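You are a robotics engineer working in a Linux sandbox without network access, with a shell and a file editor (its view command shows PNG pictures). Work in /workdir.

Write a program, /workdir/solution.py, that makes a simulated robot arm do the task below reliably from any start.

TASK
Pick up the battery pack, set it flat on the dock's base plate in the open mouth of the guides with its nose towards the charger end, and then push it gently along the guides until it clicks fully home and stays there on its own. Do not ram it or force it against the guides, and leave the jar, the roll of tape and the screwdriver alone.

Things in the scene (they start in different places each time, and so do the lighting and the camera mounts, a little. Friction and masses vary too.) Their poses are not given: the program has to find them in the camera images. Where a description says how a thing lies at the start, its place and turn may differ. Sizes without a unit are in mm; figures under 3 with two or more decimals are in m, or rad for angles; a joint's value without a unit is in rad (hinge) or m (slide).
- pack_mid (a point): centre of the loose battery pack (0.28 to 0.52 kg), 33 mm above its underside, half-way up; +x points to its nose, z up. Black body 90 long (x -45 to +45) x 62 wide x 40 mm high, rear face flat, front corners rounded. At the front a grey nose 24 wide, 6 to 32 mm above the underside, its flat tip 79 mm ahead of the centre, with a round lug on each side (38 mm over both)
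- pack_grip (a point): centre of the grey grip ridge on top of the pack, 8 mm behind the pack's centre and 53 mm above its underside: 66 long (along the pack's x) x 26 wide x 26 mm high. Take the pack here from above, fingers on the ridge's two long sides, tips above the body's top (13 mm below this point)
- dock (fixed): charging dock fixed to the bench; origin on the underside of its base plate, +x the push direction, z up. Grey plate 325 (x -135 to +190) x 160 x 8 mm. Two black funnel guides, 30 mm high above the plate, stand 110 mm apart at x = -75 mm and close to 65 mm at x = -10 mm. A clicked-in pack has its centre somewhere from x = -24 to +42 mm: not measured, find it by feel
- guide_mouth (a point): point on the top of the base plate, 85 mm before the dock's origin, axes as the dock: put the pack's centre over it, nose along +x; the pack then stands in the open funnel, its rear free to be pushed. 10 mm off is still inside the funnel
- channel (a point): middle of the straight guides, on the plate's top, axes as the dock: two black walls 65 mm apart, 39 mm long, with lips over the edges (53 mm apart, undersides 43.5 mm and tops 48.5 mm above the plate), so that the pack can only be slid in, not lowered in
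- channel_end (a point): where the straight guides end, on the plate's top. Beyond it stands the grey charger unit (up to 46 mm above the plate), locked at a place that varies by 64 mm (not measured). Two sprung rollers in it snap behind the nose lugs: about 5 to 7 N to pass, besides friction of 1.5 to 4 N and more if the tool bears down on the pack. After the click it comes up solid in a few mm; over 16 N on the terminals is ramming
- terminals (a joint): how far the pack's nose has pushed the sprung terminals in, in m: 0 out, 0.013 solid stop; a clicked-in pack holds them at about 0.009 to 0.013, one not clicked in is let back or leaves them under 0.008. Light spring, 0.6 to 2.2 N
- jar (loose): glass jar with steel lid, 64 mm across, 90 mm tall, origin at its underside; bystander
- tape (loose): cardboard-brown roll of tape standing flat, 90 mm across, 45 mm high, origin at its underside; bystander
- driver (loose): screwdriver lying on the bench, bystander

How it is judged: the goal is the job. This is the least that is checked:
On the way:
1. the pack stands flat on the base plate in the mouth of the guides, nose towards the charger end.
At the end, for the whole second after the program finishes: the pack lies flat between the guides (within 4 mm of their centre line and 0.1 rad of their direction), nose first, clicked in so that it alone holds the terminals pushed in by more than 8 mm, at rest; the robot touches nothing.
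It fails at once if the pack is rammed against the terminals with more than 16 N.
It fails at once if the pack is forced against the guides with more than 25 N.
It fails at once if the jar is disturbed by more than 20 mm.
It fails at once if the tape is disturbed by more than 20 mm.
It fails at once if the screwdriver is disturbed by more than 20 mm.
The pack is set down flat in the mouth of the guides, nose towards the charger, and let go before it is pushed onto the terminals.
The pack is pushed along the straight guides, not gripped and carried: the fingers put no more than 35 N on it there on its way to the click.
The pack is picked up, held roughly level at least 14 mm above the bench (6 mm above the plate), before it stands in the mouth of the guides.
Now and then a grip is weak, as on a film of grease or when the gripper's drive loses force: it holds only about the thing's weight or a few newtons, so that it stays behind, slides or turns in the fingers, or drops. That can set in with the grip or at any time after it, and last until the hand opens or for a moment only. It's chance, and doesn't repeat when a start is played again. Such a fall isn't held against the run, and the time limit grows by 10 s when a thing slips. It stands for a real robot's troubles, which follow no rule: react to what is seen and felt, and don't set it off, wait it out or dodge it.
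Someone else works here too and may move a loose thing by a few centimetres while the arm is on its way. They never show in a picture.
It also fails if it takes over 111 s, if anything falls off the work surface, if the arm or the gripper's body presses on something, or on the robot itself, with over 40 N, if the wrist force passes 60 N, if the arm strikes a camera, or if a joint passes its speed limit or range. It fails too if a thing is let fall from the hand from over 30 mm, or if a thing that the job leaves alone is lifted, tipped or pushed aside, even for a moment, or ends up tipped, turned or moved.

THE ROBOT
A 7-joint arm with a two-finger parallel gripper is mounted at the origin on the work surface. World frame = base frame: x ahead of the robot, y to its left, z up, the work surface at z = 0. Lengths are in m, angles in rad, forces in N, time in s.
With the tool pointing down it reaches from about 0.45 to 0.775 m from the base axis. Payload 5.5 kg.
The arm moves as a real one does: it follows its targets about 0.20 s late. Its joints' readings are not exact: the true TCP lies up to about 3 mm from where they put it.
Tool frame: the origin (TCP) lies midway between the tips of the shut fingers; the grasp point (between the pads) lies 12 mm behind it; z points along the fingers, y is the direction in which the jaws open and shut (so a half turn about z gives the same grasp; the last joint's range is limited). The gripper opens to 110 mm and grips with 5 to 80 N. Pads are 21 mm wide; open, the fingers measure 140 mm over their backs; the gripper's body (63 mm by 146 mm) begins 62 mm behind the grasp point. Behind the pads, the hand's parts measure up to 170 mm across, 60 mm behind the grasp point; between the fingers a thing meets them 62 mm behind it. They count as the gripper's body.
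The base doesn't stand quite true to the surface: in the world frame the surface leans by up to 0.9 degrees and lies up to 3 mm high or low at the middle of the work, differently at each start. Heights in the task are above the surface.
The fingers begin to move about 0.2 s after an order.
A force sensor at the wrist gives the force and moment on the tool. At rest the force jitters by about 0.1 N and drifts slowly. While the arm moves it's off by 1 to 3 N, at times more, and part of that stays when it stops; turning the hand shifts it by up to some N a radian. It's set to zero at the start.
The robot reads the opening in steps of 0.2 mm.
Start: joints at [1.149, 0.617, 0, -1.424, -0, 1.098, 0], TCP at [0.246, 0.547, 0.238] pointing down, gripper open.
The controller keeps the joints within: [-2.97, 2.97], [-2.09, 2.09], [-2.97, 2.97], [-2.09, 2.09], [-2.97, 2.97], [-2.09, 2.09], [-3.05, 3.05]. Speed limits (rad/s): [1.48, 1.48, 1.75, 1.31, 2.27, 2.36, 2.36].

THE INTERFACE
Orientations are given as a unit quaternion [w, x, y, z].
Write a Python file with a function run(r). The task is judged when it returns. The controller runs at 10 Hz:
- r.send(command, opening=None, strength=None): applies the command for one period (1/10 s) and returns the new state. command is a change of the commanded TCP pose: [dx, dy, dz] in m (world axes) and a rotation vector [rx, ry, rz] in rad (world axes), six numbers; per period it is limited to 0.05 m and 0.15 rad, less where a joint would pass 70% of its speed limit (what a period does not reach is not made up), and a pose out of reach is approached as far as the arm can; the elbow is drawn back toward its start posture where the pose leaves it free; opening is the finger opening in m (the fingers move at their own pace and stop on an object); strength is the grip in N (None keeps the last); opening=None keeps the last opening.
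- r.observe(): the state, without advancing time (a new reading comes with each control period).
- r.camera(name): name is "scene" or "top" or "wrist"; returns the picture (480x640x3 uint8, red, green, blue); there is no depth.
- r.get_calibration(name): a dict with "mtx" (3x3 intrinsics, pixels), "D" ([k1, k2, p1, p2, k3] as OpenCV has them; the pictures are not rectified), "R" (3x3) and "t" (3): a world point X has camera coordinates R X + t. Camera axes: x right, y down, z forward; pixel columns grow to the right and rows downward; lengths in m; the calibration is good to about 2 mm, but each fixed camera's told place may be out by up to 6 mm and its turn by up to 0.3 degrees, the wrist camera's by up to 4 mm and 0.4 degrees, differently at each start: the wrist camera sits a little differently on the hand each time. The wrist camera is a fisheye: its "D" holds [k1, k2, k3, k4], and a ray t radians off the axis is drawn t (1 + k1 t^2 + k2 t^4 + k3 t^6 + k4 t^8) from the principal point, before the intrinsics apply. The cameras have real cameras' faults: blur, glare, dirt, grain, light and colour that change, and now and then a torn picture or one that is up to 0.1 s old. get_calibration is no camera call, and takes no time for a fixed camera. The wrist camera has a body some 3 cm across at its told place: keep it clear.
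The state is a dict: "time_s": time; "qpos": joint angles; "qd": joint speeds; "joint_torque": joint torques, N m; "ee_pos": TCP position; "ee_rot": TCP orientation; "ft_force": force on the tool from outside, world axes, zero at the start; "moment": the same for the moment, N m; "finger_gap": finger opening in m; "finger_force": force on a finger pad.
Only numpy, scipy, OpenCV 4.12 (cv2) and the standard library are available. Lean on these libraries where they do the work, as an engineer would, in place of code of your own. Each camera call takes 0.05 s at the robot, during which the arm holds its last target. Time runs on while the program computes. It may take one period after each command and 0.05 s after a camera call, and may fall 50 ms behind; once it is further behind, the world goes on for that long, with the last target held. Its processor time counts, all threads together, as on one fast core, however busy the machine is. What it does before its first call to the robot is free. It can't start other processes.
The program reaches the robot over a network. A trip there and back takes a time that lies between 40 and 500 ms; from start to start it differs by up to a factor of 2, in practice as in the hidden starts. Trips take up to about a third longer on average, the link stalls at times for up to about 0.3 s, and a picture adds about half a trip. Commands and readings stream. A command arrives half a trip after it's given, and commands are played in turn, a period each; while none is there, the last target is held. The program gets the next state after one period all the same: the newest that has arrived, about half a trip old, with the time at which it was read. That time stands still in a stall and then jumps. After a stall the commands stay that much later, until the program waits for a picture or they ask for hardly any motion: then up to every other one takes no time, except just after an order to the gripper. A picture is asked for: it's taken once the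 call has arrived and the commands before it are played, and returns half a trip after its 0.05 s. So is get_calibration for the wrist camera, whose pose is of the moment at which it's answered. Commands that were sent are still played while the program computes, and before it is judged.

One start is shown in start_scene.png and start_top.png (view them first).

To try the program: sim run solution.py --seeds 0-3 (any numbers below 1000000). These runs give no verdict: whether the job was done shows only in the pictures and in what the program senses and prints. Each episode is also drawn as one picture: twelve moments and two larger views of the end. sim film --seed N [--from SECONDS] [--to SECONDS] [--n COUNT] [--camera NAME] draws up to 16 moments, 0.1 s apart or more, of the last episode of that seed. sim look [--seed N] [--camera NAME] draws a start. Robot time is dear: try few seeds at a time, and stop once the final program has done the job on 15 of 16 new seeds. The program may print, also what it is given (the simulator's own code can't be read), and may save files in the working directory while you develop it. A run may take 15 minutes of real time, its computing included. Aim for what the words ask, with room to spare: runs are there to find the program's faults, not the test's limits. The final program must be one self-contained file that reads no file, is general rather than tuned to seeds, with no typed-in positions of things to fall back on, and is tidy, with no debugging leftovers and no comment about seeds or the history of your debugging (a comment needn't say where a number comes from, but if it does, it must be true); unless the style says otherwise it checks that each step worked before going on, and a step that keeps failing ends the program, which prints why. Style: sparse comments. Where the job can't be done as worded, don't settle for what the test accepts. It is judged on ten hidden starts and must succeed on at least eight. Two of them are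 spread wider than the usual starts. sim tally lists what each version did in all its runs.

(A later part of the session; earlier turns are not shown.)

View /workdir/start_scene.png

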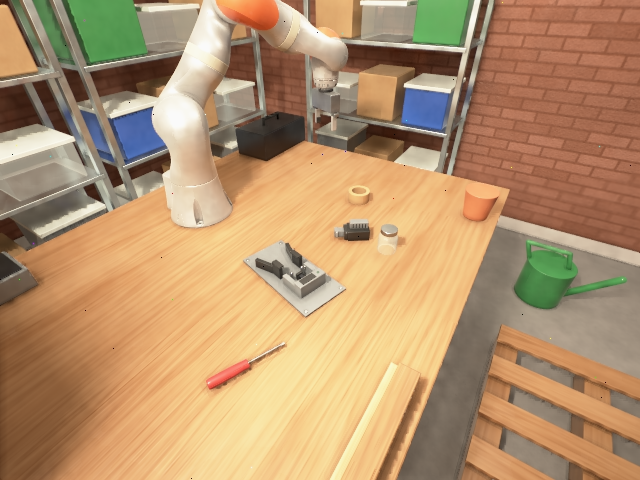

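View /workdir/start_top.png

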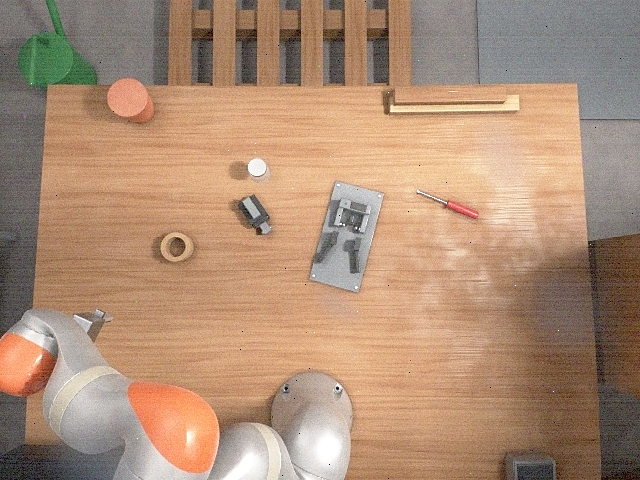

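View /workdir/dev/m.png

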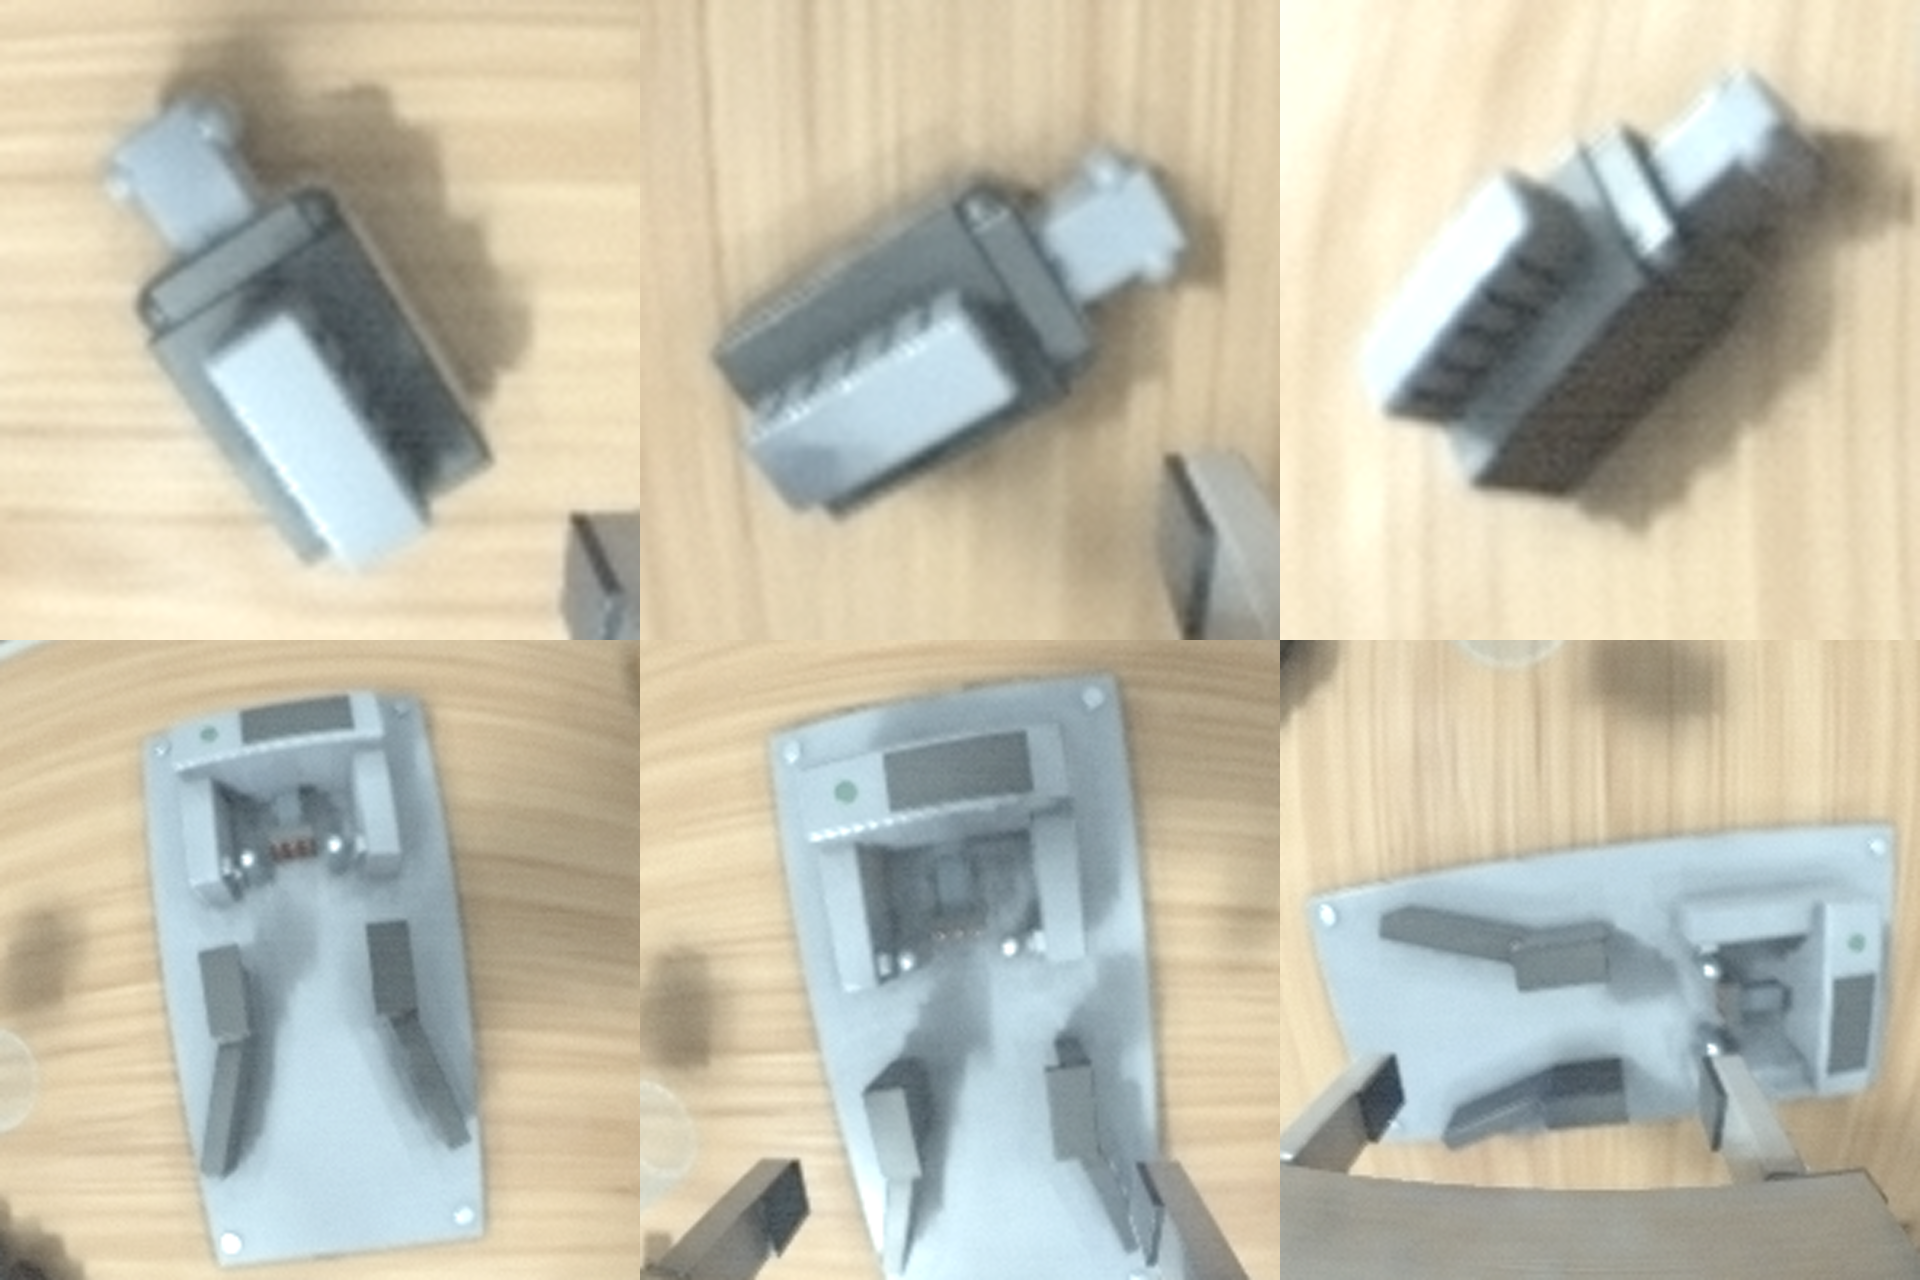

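```bash
cd /workdir; cat > dev/vis.py <<'E'
import cv2
import numpy as np
from scipy.spatial.transform import Rotation

cv2.setNumThreads(1)
MM = 1e-3
PLATE = 8 * MM


def wrap(a):
    return (a + np.pi) % (2 * np.pi) - np.pi


def rot_z(a):
    return Rotation.from_euler("z", a).as_matrix()


class Pose:
    def __init__(self, p, R):
        self.p, self.R = np.array(p, float), R

    @property
    def yaw(self):
        return np.arctan2(self.R[1, 0], self.R[0, 0])

    def to_world(self, pts):
        return np.asarray(pts) @ self.R.T + self.p

    def to_local(self, pts):
        return (np.asarray(pts) - self.p) @ self.R


# ---------------------------------------------------------------- shapes (mm)

class Prism:
    """Upright convex prism; shade is its rough log brightness against the bench."""

    def __init__(self, outline, z0, z1, shade=0.0, edges=True):
        xy = cv2.convexHull(np.float32(outline))[:, 0].astype(float) * MM
        self.low, self.top = (np.c_[xy, np.full(len(xy), z * MM)] for z in (z0, z1))
        side = np.cross(np.roll(self.top, -1, 0) - self.top, [0, 0, 1])
        side /= np.linalg.norm(side, axis=1, keepdims=True)
        self.normals = np.r_[side, [[0, 0, 1], [0, 0, -1]]]
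        self.offsets = np.r_[(side * self.top).sum(1), z1 * MM, -z0 * MM]
        self.shade, self.edges = shade, edges

    def hides(self, eye, pts):
        room = self.offsets - 0.3 * MM - pts @ self.normals.T
        rate = (eye - pts) @ self.normals.T
        t = room / np.where(np.abs(rate) < 1e-9, 1e-9, rate)
        enter = np.where(rate < 0, t, 0).max(1).clip(0)
        return enter < np.where(rate >= 0, t, 1).min(1).clip(max=1)


def box(x0, x1, y0, y1, *rest, **kw):
    return Prism([(x0, y0), (x1, y0), (x1, y1), (x0, y1)], *rest, **kw)


def disc(x, y, radius, *rest, **kw):
    a = np.linspace(0, 2 * np.pi, 16, endpoint=False)
    return Prism(np.c_[x + radius * np.cos(a), y + radius * np.sin(a)], *rest, **kw)


PACK = [box(45, 79, -12, 12, 6, 32, -0.2),
        *[disc(70, s * 12, 7, 6, 32, -0.2, edges=False) for s in (-1, 1)],
        Prism([(x, s * y) for s in (-1, 1) for x, y in ((-45, 31), (38, 31), (45, 24))], 0, 40, -1.0),
        box(-41, 25, -13, 13, 40, 66, 0.0)]
DOCK = [box(-135, 190, -80, 80, 0, 8, -0.1),
        *[Prism([(-75, s * 55), (-10, s * 32.5), (-7, s * 42), (-72, s * 64.5)], 8, 38, -0.9) for s in (-1, 1)],
        *[box(-10, 29, s * 32.5, s * 42.5, 8, 51.5, -0.9, edges=False) for s in (-1, 1)],
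        *[box(-10, 29, s * 26.5, s * 42.5, 51.5, 56.5, -0.9) for s in (-1, 1)]]


# ---------------------------------------------------------------- vision

class View:
    def __init__(self, image, calib, fisheye):
        self.K, self.D, self.R, t = (np.array(calib[k], float) for k in ("mtx", "D", "R", "t"))
        self.eye, self.fisheye = -self.R.T @ t, fisheye
        log = np.log(cv2.medianBlur(image, 3).astype(np.float32) + 12)
        self.features = np.dstack([log.mean(2), log[..., 2] - log[..., 0]])

    def project(self, pts):
        cam = ((pts.reshape(-1, 3) - self.eye) @ self.R.T)
        rho = np.hypot(cam[:, 0], cam[:, 1]) + 1e-12
        if self.fisheye:
            t = np.arctan2(rho, cam[:, 2])
            radial = self.D[:4]
        else:
            t = (rho / cam[:, 2].clip(1e-6)).clip(max=1)
            radial = self.D[[0, 1, 4]]
        xy = cam[:, :2] * (t * np.polyval(np.r_[radial[::-1], 1], t * t) / rho)[:, None]
        return (xy * np.diag(self.K)[:2] + self.K[:2, 2]).reshape(*pts.shape[:-1], 2)

    def sample(self, uv):
        return cv2.remap(self.features, np.float32(uv), None, cv2.INTER_LINEAR, borderMode=cv2.BORDER_REPLICATE)


def template(model, yaw, eye, height, step, margin):
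    """The model as seen from eye, drawn on a level plane, with the weight of each cell."""
    fine = 3
    R = rot_z(yaw)
    def flat(p):
        p = p @ R.T
        return (eye + (p - eye) * ((height - eye[2]) / (p[:, 2:] - eye[2])))[:, 1::-1]
    faces = [(flat(np.r_[s.low, s.top]), flat(s.top), s.shade) for s in model]
    half = int((max(np.abs(f[0]).max() for f in faces) + margin) / step) + 1
    size = 2 * half + 1
    canvas = np.zeros((size * fine, size * fine, 3), np.float32)
    for hull, top, shade in faces:
        for poly, value in ((hull, shade - 0.4), (top, shade)):
            px = cv2.convexHull(np.int32(np.round((poly / step + half) * fine + 1)))
            cv2.fillConvexPoly(canvas, px, (value, 1, 0))
    return cv2.resize(canvas, (size, size), interpolation=cv2.INTER_AREA)[..., :2]


def search(view, model, centre, reach, height, step, yaws, keep_out=None):
    """Template search on the plane z = height; the best (score, pose) for each yaw, best first."""
    eye = view.eye - [*centre, 0]
    margin = 0.02
    templates = [template(model, a, eye, height, step, margin) for a in yaws]
    pad = max(len(t) for t in templates) // 2
    n = np.int32(np.asarray(reach) / step)
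    xs, ys = (centre[i] + np.arange(-n[i] - pad, n[i] + pad + 1) * step for i in (0, 1))
    grid = np.stack(np.meshgrid(xs, ys, [height], indexing="ij"), -1)[:, :, 0]
    plane = view.sample(view.project(grid))
    allowed = 1 if keep_out is None else ~keep_out(grid[pad:-pad, pad:-pad])
    ring = cv2.getStructuringElement(cv2.MORPH_ELLIPSE, (2 * int(margin / step) + 1,) * 2)
    found = []
    for yaw, tpl in zip(yaws, templates):
        mask = cv2.dilate(np.float32(tpl[..., 1] > 0.5), ring)
        count = mask.sum()
        score = 0
        for k, floor in enumerate((0.15, 0.08)):
            def correlate(img, kernel):
                return cv2.filter2D(img, -1, kernel)[pad:-pad, pad:-pad]
            img = plane[..., k] - plane[..., k].mean()
            t = mask * (tpl[..., k] - (tpl[..., k] * mask).sum() / count)
            spread = correlate(img * img, mask) - correlate(img, mask) ** 2 / count
            score = score + 0.5 * correlate(img, t) / np.sqrt((spread + count * floor ** 2) * (t * t).sum())
        i, j = np.unravel_index(np.argmax(score * allowed), score.shape)
        found.append((score[i, j], Pose([xs[i + pad], ys[j + pad], 0], rot_z(yaw))))
    return sorted(found, key=lambda f: -f[0])
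E
cat > dev/t1.py <<'E'
import sys,time,pickle;sys.path.insert(0,'dev')
from vis import *
D,log=pickle.load(open('dev/survey.pkl','rb'))
c=D[0][2];out=[]
def draw(im,v,m,P,S=1):
    for s in m: cv2.polylines(im,[np.int32((v.project(P.to_world(s.top))+.5)*S*8-4)],True,(0,255,0),1,cv2.LINE_AA,3)
for f in [f'pics/look_{i}.png' for i in range(1,13)]:
    im=cv2.imread(f);v=View(im[...,::-1].copy(),c,False);t=time.process_time()
    d=search(v,DOCK,(.6,0),(.25,.5),.015,.006,np.arange(60)*np.pi/30)
    dk=d[0][1];t1=time.process_time()
    ko=lambda g:(np.abs(dk.to_local(g)[...,:2]-[.0275,0])<[.18,.1]).all(-1)
    p=search(v,PACK,(.55,0),(.27,.6),.045,.005,np.arange(36)*np.pi/18,ko)
    alt=lambda d:max(s for s,P in d if abs(wrap(P.yaw-d[0][1].yaw))>1.5)
    print(f,'%.2f %.2f | %.2f %.2f'%(d[0][0],alt(d),p[0][0],alt(p)),t1-t,time.process_time()-t1,dk.p,dk.yaw)
    draw(im,v,DOCK,dk);draw(im,v,PACK,p[0][1]);out.append(cv2.resize(im[100:320,100:500],None,fx=1.5,fy=1.5))
cv2.imwrite('dev/m.png',np.vstack([np.hstack(out[i*3:i*3+3]) for i in range(4)]))
E
python3 dev/t1.py
```

View /workdir/dev/m.png

```text
pics/look_1.png 0.63 0.46 | 0.71 0.58 1.229101113 0.8846795159999998 [ 0.684 -0.03   0.   ] 0.10471975511965978
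pics/look_2.png 0.57 0.46 | 0.59 0.49 1.217971056 0.8884475289999996 [ 0.66  -0.216  0.   ] -0.3141592653589796
pics/look_3.png 0.59 0.43 | 0.65 0.52 1.195863751 0.8764832120000001 [ 0.558 -0.144  0.   ] -0.10471975511965974
pics/look_4.png 0.59 0.44 | 0.70 0.58 1.0581398249999996 0.6978568880000005 [ 0.576 -0.018  0.   ] -0.418879020478639
pics/look_5.png 0.59 0.48 | 0.65 0.54 0.9299063529999998 0.6732615689999992 [ 0.636 -0.156  0.   ] -0.20943951023931917
pics/look_6.png 0.57 0.46 | 0.69 0.61 1.1602217849999992 0.865629804000001 [ 0.606 -0.144  0.   ] -0.20943951023931917
pics/look_7.png 0.61 0.49 | 0.70 0.56 1.0986038899999997 0.7880530889999999 [ 0.552 -0.06   0.   ] -0.3141592653589796
pics/look_8.png 0.57 0.48 | 0.72 0.56 1.0239882409999996 0.6798836990000012 [0.672 0.042 0.   ] 0.0
pics/look_9.png 0.49 0.38 | 0.46 0.40 0.9526550300000025 0.8631860289999977 [ 0.546 -0.066  0.   ] 0.0
pics/look_10.png 0.61 0.44 | 0.63 0.58 1.2067147809999987 0.7716524070000013 [ 0.6   -0.288  0.   ] -0.3141592653589796
pics/look_11.png 0.59 0.42 | 0.68 0.59 1.0732309569999998 0.7363848660000016 [ 0.672 -0.222  0.   ] -0.418879020478639
pics/look_12.png 0.60 0.48 | 0.72 0.58 0.9570433390000019 0.6710768929999986 [ 0.54  -0.018  0.   ] -0.3141592653589796
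```

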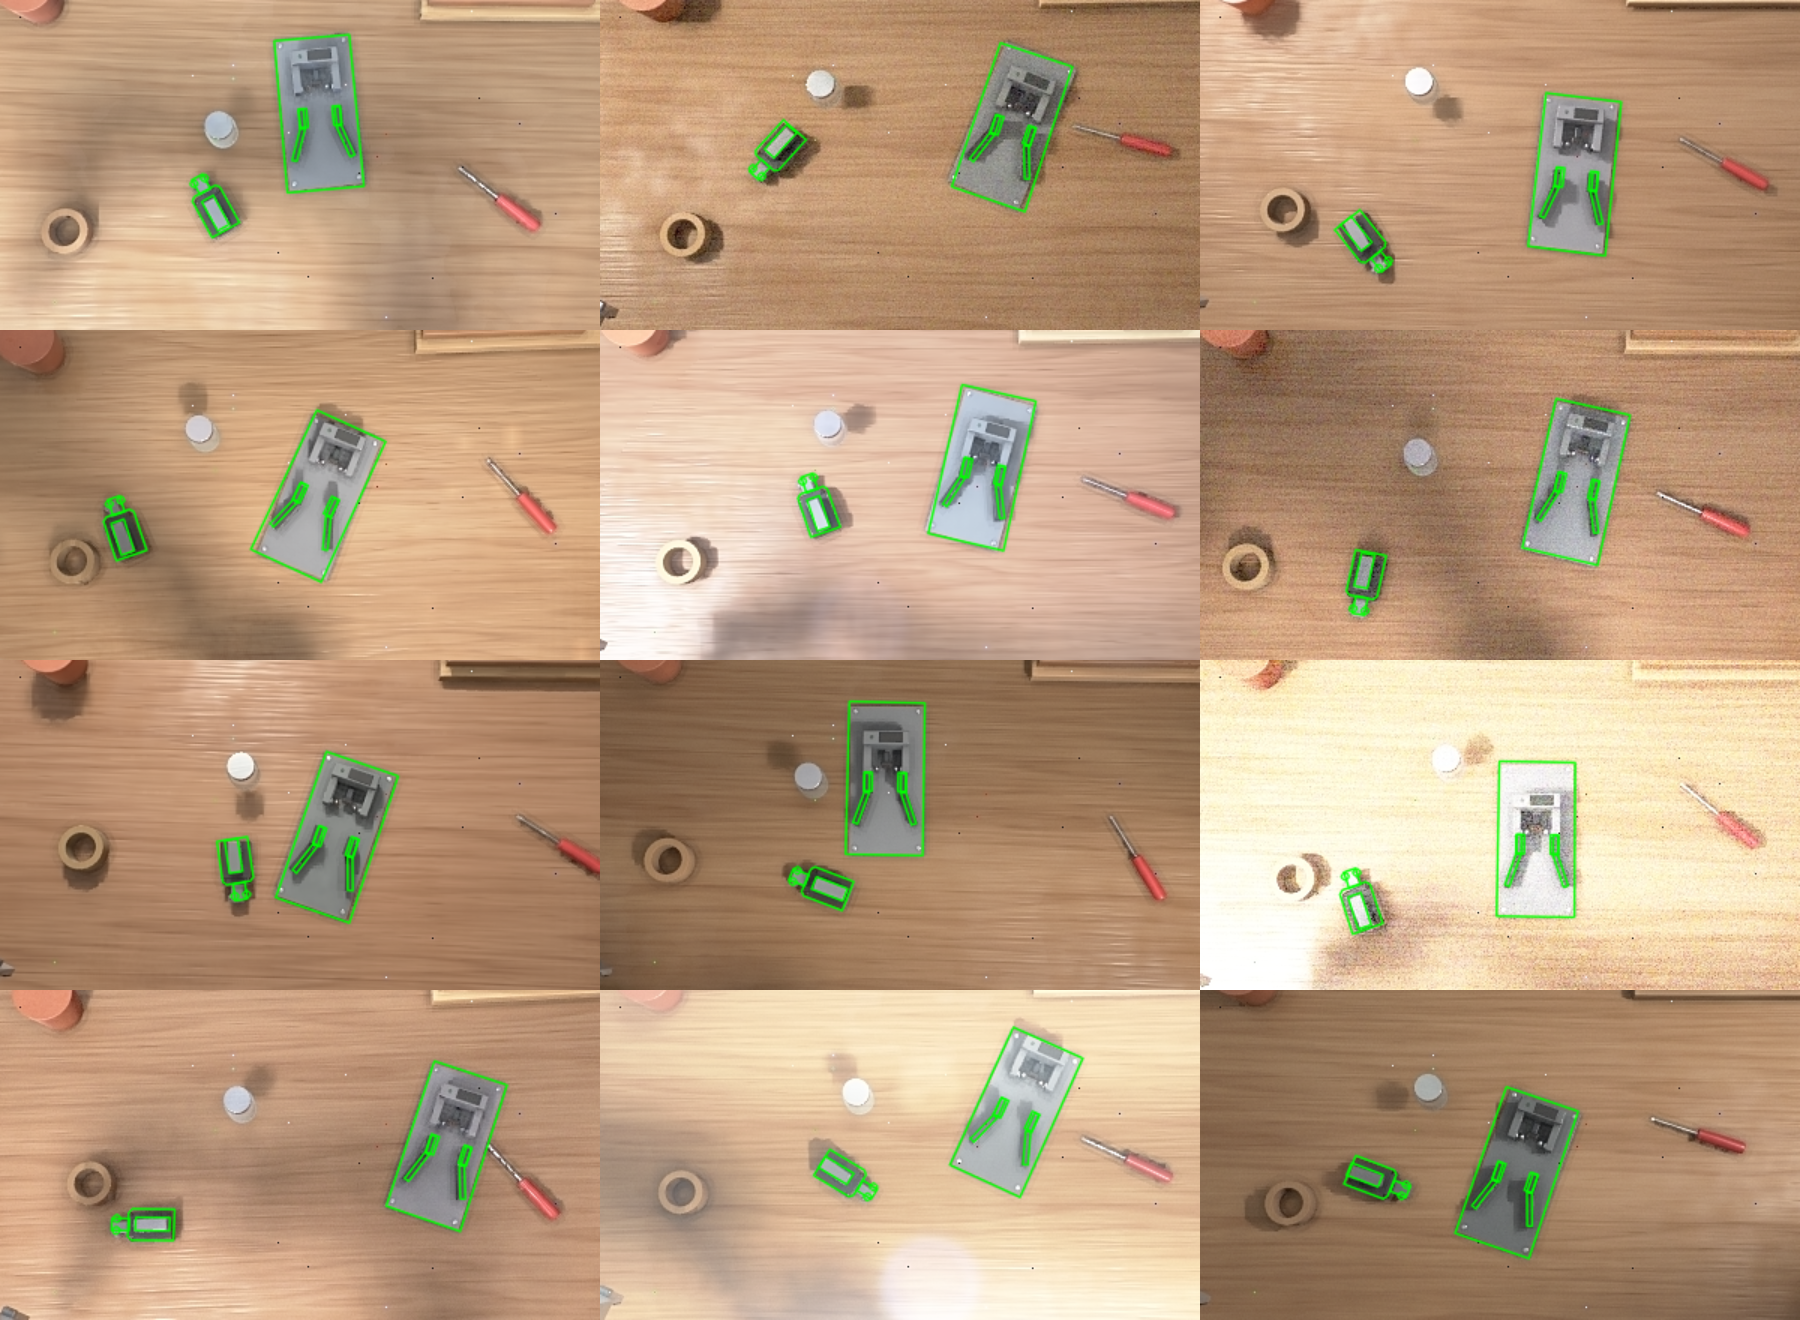

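```bash
cd /workdir; python3 - <<'E'
s=open('dev/vis.py').read()
s=s.replace("from scipy.spatial","from scipy.optimize import least_squares\nfrom scipy.spatial")
s=s.replace("""log[..., 2] - log[..., 0]])
""","""log[..., 2] - log[..., 0]])
        self.colour = cv2.GaussianBlur(np.float32(image), (0, 0), 0.6)
        self.blind = lambda pts: np.zeros(len(pts), bool)
""")
s=s.replace("""    def sample(self, uv):
        return cv2.remap(self.features, np.float32(uv), None, cv2.INTER_LINEAR, borderMode=cv2.BORDER_REPLICATE)
""","""
def sample(image, uv):
    return cv2.remap(image, np.float32(uv), None, cv2.INTER_LINEAR, borderMode=cv2.BORDER_REPLICATE)
""").replace("view.sample(view.project(grid))","sample(view.features, view.project(grid))")
s+='''

def edge_pieces(model, length=0.018, count=6):
    """The model's edges cut into short pieces, as an array (piece, point, xyz)."""
    pieces = []
    for s in model:
        if not s.edges:
            continue
        ends = [*zip(s.top, np.roll(s.top, 1, 0)), *zip(s.low, np.roll(s.low, 1, 0)), *zip(s.low, s.top)]
        for a, b in ends:
            span = np.linalg.norm(b - a)
            if span > 9 * MM:
                n = int(np.ceil(span / length))
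                t = np.linspace(1.5 * MM / span, 1 - 1.5 * MM / span, n * count)
                pieces.extend((a + t[:, None] * (b - a)).reshape(n, count, 3))
    return np.array(pieces)


def find_edges(view, model, pieces, pose, width):
    """For each visible piece: its middle, its normal in the picture, the edge found and its weight."""
    pts, eye = pieces.reshape(-1, 3), pose.to_local(view.eye)
    hidden = view.blind(pose.to_world(pts))
    for s in model:
        hidden |= s.hides(eye, pts)
    pieces = pieces[~hidden.reshape(pieces.shape[:2]).any(1)]
    uv = view.project(pose.to_world(pieces))
    along = uv[:, -1] - uv[:, 0]
    size = np.linalg.norm(along, axis=1)
    use = size > 3
    if not use.any():
        return None
    pieces, uv, size = pieces[use], uv[use], size[use]
    normal = along[use, ::-1] * [1, -1] / size[:, None]
    steps = np.arange(-width - 0.75, width + 0.76, 0.25)
    where = uv[:, :, None] + normal[:, None, None] * steps[:, None]
    profile = sample(view.colour, where.reshape(-1, len(steps), 2)).reshape(*where.shape[:3], 3).mean(1)
    slope = (profile[:, 4:] - profile[:, :-4]) / (profile.mean((1, 2), keepdims=True) + 15)
    strength = np.hypot(slope.mean(2), 1.5 * (slope[..., 2] - slope[..., 0]))
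    mid, steps = strength[:, 1:-1], steps[3:-3]
    peak = (mid >= strength[:, :-2]) & (mid >= strength[:, 2:])
    merit = peak * np.sqrt(mid) * np.exp(-0.5 * (steps / (0.7 * width)) ** 2)
    best = merit.argmax(1)
    contrast = (mid * peak)[np.arange(len(best)), best]
    weight = np.clip((contrast - 0.025) / 0.08, 0, 1) * np.sqrt(np.minimum(size / 8, 1))
    middle = pieces.mean(1)
    return middle, normal, view.project(pose.to_world(middle)) + normal * steps[best, None], weight


def fit(view, model, start, slack, widths=(5, 3, 2, 2)):
    """Fit the model's edges to the picture. slack is the spread of shift (m) and turn (rad) in
    model axes. Returns the pose and the share of its visible edges that the picture bears out."""
    pieces = edge_pieces(model)
    def moved(x):
        d = x * slack
        return Pose(start.to_world(d[:3]), start.R @ Rotation.from_rotvec(d[3:]).as_matrix())
    x = np.zeros(6)
    for width in widths:
        found = find_edges(view, model, pieces, moved(x), width)
        if found is None:
            return start, 0.0
        middle, normal, target, weight = found
        def miss(x):
            return ((view.project(moved(x).to_world(middle)) - target) * normal).sum(1)
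        def cost(x):
            e, scale = miss(x), 0.25 * width
            return np.r_[weight * np.sign(e) * scale * np.sqrt(np.log1p((e / scale) ** 2)) / 0.5, x]
        x = least_squares(cost, x, method="lm", xtol=1e-3, ftol=1e-3, max_nfev=60).x
    return moved(x), np.mean((np.abs(miss(x)) < 1) & (weight > 0.2))
'''
open('dev/vis.py','w').write(s)
E
cat > dev/t2.py <<'E'
import sys,time,pickle;sys.path.insert(0,'dev')
from vis import *
np.set_printoptions(precision=4,suppress=True,linewidth=160)
D,log=pickle.load(open('dev/survey.pkl','rb'))
W=[d for d in D if d[0]=='wrist'];out=[]
def show(im,v,m,P,h):
    c=np.int32(v.project(P.to_world(np.mean([s.top.mean(0) for s in m[:1]],0))));S=320/h
    o=cv2.warpAffine(im[...,::-1],np.array([[S,0,320-S*c[0]],[0,S,320-S*c[1]]]),(640,640),flags=cv2.INTER_CUBIC)
    o=cv2.convertScaleAbs(o,alpha=1.4)
    pts=edge_pieces(m).reshape(-1,3);hid=np.any([s.hides(P.to_local(v.eye),pts) for s in m],0)
    for u in (v.project(P.to_world(pts[~hid]))-c)*S+320: cv2.circle(o,np.int32(u),1,(0,0,255),-1)
    return o
for i in (1,2,3,4):
    v=View(W[i][1],W[i][2],True);t=time.process_time()
    f=search(v,PACK,(.5,.17),(.06,.06),.045,.003,np.arange(48)*np.pi/24);t1=time.process_time()
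    P,q=fit(v,PACK,f[0][1],np.array([.01,.01,.004,.01,.01,.1]))
    print(i,f[0][0],f[0][1].p,P.p,Rotation.from_matrix(P.R).as_euler('xyz'),q,t1-t,time.process_time()-t1)
    if i in(2,3):out.append(show(W[i][1],v,PACK,P,70))
for i in (5,6,7,8,9,10):
    v=View(W[i][1],W[i][2],True);t=time.process_time()
    f=search(v,DOCK,(.68,-.03),(.03,.03),.01,.003,.1+np.arange(-5,6)*.025);t1=time.process_time()
    P,q=fit(v,DOCK,f[0][1],np.array([.01,.01,.004,.01,.01,.1]))
    print(i,f[0][0],f[0][1].p,P.p,Rotation.from_matrix(P.R).as_euler('xyz'),q,t1-t,time.process_time()-t1)
    if i in(7,9):out.append(show(W[i][1],v,DOCK,P,125))
def fingers(gap): return [box(-10.5,10.5,s*gap/2,s*(gap/2+15),-74,0) for s in(-1,1)]
for i in (2,7):
    v=View(W[i][1],W[i][2],True);s=W[i][3];q=s['ee_rot'];P=Pose(s['ee_pos'],Rotation.from_quat([*q[1:],q[0]]).as_matrix())
    out.append(show(W[i][1],v,fingers(s['finger_gap']*1e3)[::-1] if i==7 else fingers(s['finger_gap']*1e3),P,50))
cv2.imwrite('dev/m.png',np.vstack([np.hstack(out[:3]),np.hstack(out[3:])]))
E
python3 dev/t2.py
```

View /workdir/dev/m.png

```text
1 0.7142029 [0.497 0.173 0.   ] [ 0.4962  0.1737 -0.0029] [ 0.0044 -0.0016  0.5375] 0.7708333333333334 0.523110585 0.026796043000000047
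2 0.7100996 [0.497 0.173 0.   ] [ 0.4966  0.1731 -0.0013] [ 0.0009 -0.0038  0.5408] 0.7647058823529411 0.5152550769999997 0.02520511400000025
3 0.7322751 [0.5   0.167 0.   ] [ 0.4975  0.1648 -0.0023] [-0.0007 -0.      0.5424] 0.8235294117647058 0.514558203 0.03079627099999982
4 0.71377057 [0.497 0.173 0.   ] [ 0.4962  0.1738 -0.003 ] [ 0.0047 -0.0015  0.5335] 0.7346938775510204 0.505490102 0.02009396299999988
5 0.58516335 [ 0.689 -0.042  0.   ] [ 0.6882 -0.0378 -0.0015] [-0.0025  0.0043  0.1235] 0.8762886597938144 0.25220144499999986 0.030898227000000222
6 0.5844221 [ 0.689 -0.042  0.   ] [ 0.6882 -0.0381 -0.0006] [0.0011 0.0054 0.1256] 0.7326732673267327 0.2509239609999998 0.030398841000000232
7 0.6476095 [ 0.689 -0.039  0.   ] [ 0.6892 -0.0375  0.0001] [0.0002 0.0019 0.1217] 0.7307692307692307 0.2523539030000004 0.030134277999999348
8 0.500117 [ 0.692 -0.042  0.   ] [ 0.6893 -0.0382 -0.0011] [0.0036 0.0119 0.1243] 0.6698113207547169 0.25337590200000015 0.034989464999999775
9 0.6421261 [ 0.689 -0.045  0.   ] [ 0.6885 -0.0446  0.0007] [-0.006   0.0059  0.1226] 0.7480314960629921 0.24842028100000046 0.043239433000000105
10 0.63592315 [ 0.695 -0.039  0.   ] [ 0.6917 -0.0366  0.0004] [0.0064 0.0004 0.123 ] 0.8188976377952756 0.24639476699999996 0.03445858800000057
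```

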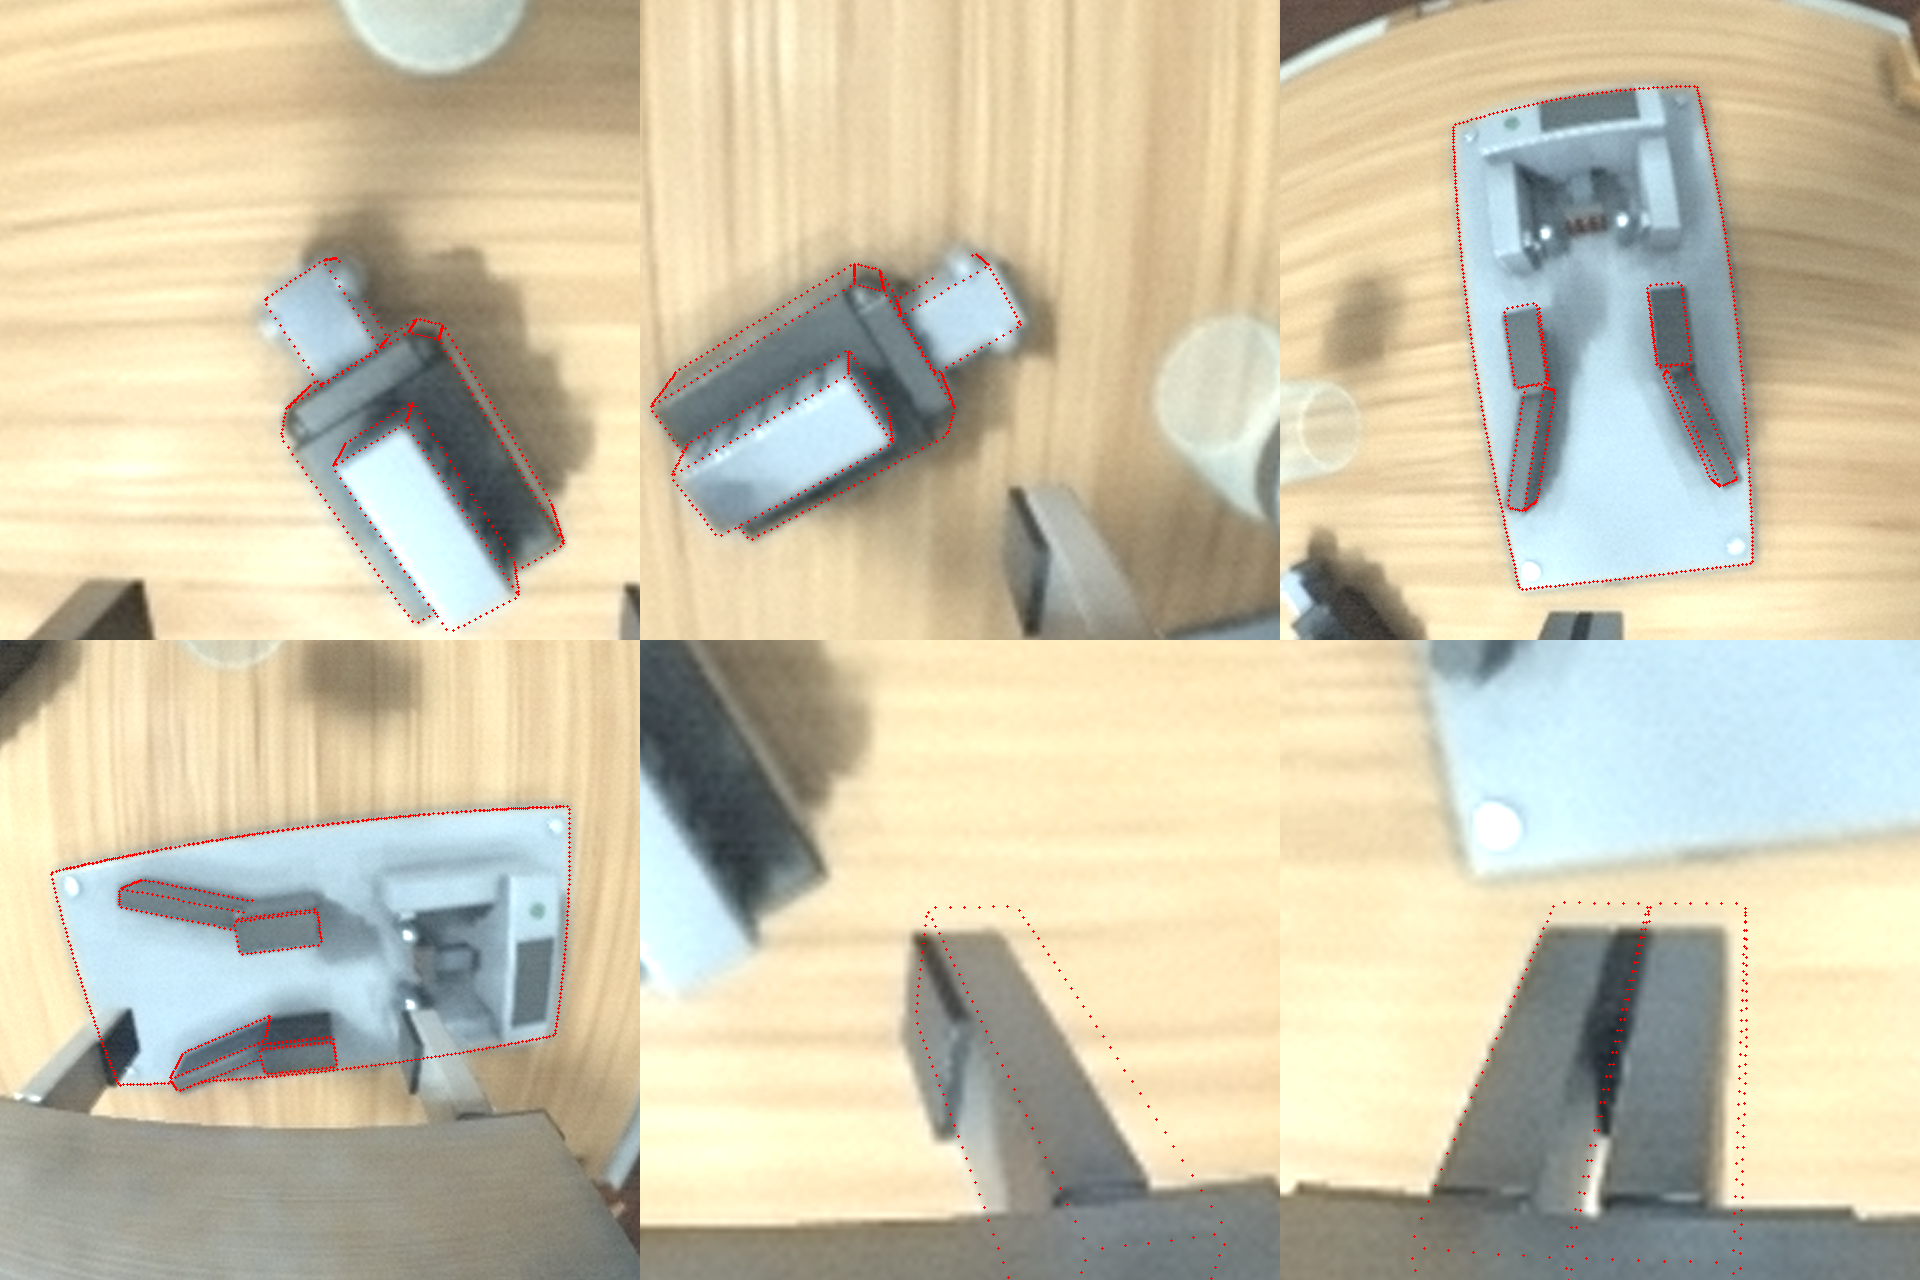

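```bash
cd /workdir; cat >> dev/vis.py <<'E'


def hand_model(gap):
    half = gap / MM / 2
    return [*[box(-10.5, 10.5, s * half, s * (half + 2.5), -24, 0) for s in (-1, 1)],
            *[box(-10.5, 10.5, s * (half + 2.5), s * (half + 15), -74, 0) for s in (-1, 1)],
            box(-36, 36, -85, 85, -150, -68, edges=False)]
E
cat > dev/t3.py <<'E'
exec(open('dev/t2.py').read().split('for i in (1,2')[0])
def tool(s): q=s['ee_rot'];return Pose(s['ee_pos'],Rotation.from_quat([*q[1:],q[0]]).as_matrix())
offs=[]
for i,w in enumerate(W):
    v=View(w[1],w[2],True);T=tool(w[3]);m=hand_model(w[3]['finger_gap'])
    P,q=fit(v,m,T,np.array([.003,.003,.003,.002,.002,.004]),(7,5,3,2,2));offs.append(T.to_local(P.p));print(i,offs[-1],Rotation.from_matrix(T.R.T@P.R).as_rotvec(),q)
    if i in (2,7): out.append(show(w[1],v,m[::-1] if 0 else m,P,60))
off=np.median(offs,0)
def V(i):
    v=View(W[i][1],W[i][2],True);v.eye=v.eye-tool(W[i][3]).R@off;return v
for i in (1,2,3,4):
    P,q=fit(V(i),PACK,Pose([.499,.169,0],rot_z(.54)),np.array([.01,.01,.004,.01,.01,.1]));print(i,P.p,P.yaw,q)
for i in (5,6,7,8,9,10):
    v=V(i);P,q=fit(v,DOCK,Pose([.69,-.041,0],rot_z(.123)),np.array([.01,.01,.004,.01,.01,.1]));print(i,P.p,Rotation.from_matrix(P.R).as_euler('xyz'),q)
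    if i in (6,7,8,9):
        xs=(200-np.arange(640)/3.2)*MM;ys=(100-np.arange(640)/3.2)*MM
        g=np.stack(np.meshgrid(xs,ys,[.054],indexing='ij'),-1)[:,:,0]
        o=cv2.convertScaleAbs(sample(W[i][1][...,::-1],v.project(P.to_world(g))),alpha=1.5)
        for k in range(0,201,10):
            cv2.line(o,(0,int(k*3.2)),(12,int(k*3.2)),(0,0,255));cv2.putText(o,str(200-k),(14,int(k*3.2)+4),0,.35,(0,0,255))
            cv2.line(o,(int(k*3.2),0),(int(k*3.2),12),(0,0,255));cv2.putText(o,str(100-k),(int(k*3.2)-8,24),0,.35,(0,0,255))
        out.append(o)
cv2.imwrite('dev/m.png',np.vstack([np.hstack(out[:3]),np.hstack(out[3:])]))
E
python3 dev/t3.py
```

View /workdir/dev/m.png

```text
0 [ 0.0031  0.0025 -0.0021] [-0.     -0.      0.0001] 0.8636363636363636
1 [ 0.0033  0.0025 -0.0019] [-0.     -0.     -0.0001] 0.9090909090909091
2 [ 0.0034  0.0025 -0.002 ] [-0.0001 -0.     -0.0006] 0.9090909090909091
3 [ 0.0033  0.0024 -0.0023] [-0.0001 -0.     -0.0005] 0.8181818181818182
4 [ 0.0033  0.0025 -0.0019] [-0.     -0.     -0.0001] 0.9090909090909091
5 [ 0.0031  0.0026 -0.0019] [0.0002 0.0001 0.0013] 0.9090909090909091
6 [ 0.0033  0.0026 -0.0021] [-0.      0.     -0.0001] 0.9090909090909091
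7 [ 0.0038  0.0026 -0.0002] [-0.0001 -0.      0.0001] 0.8
8 [ 0.0034  0.0024 -0.0022] [-0.0001 -0.     -0.    ] 0.8636363636363636
9 [ 0.0033  0.0024 -0.0024] [-0.0002 -0.     -0.0008] 0.8181818181818182
10 [ 0.0033  0.0025 -0.002 ] [-0.0001 -0.     -0.0003] 0.8636363636363636
1 [ 0.4995  0.1708 -0.0037] 0.5411736590067473 0.7916666666666666
2 [ 0.4982  0.17   -0.0046] 0.5535208922205538 0.7843137254901961
3 [ 0.5002  0.1681 -0.0042] 0.5424422719325366 0.8627450980392157
4 [ 0.4997  0.1709 -0.0043] 0.5355766535516882 0.7755102040816326
5 [ 0.6914 -0.0404 -0.0034] [-0.0029  0.0048  0.1232] 0.8367346938775511
6 [ 0.6915 -0.0407 -0.0026] [0.0001 0.0058 0.1264] 0.7128712871287128
7 [ 0.6925 -0.04   -0.0018] [0.0006 0.0016 0.1224] 0.7307692307692307
8 [ 0.6918 -0.0404 -0.0028] [-0.0107  0.0072  0.123 ] 0.6132075471698113
9 [ 0.691  -0.0413 -0.0011] [-0.0056  0.0069  0.1228] 0.7559055118110236
10 [ 0.6913 -0.0408 -0.0017] [0.0046 0.0012 0.123 ] 0.8267716535433071
```

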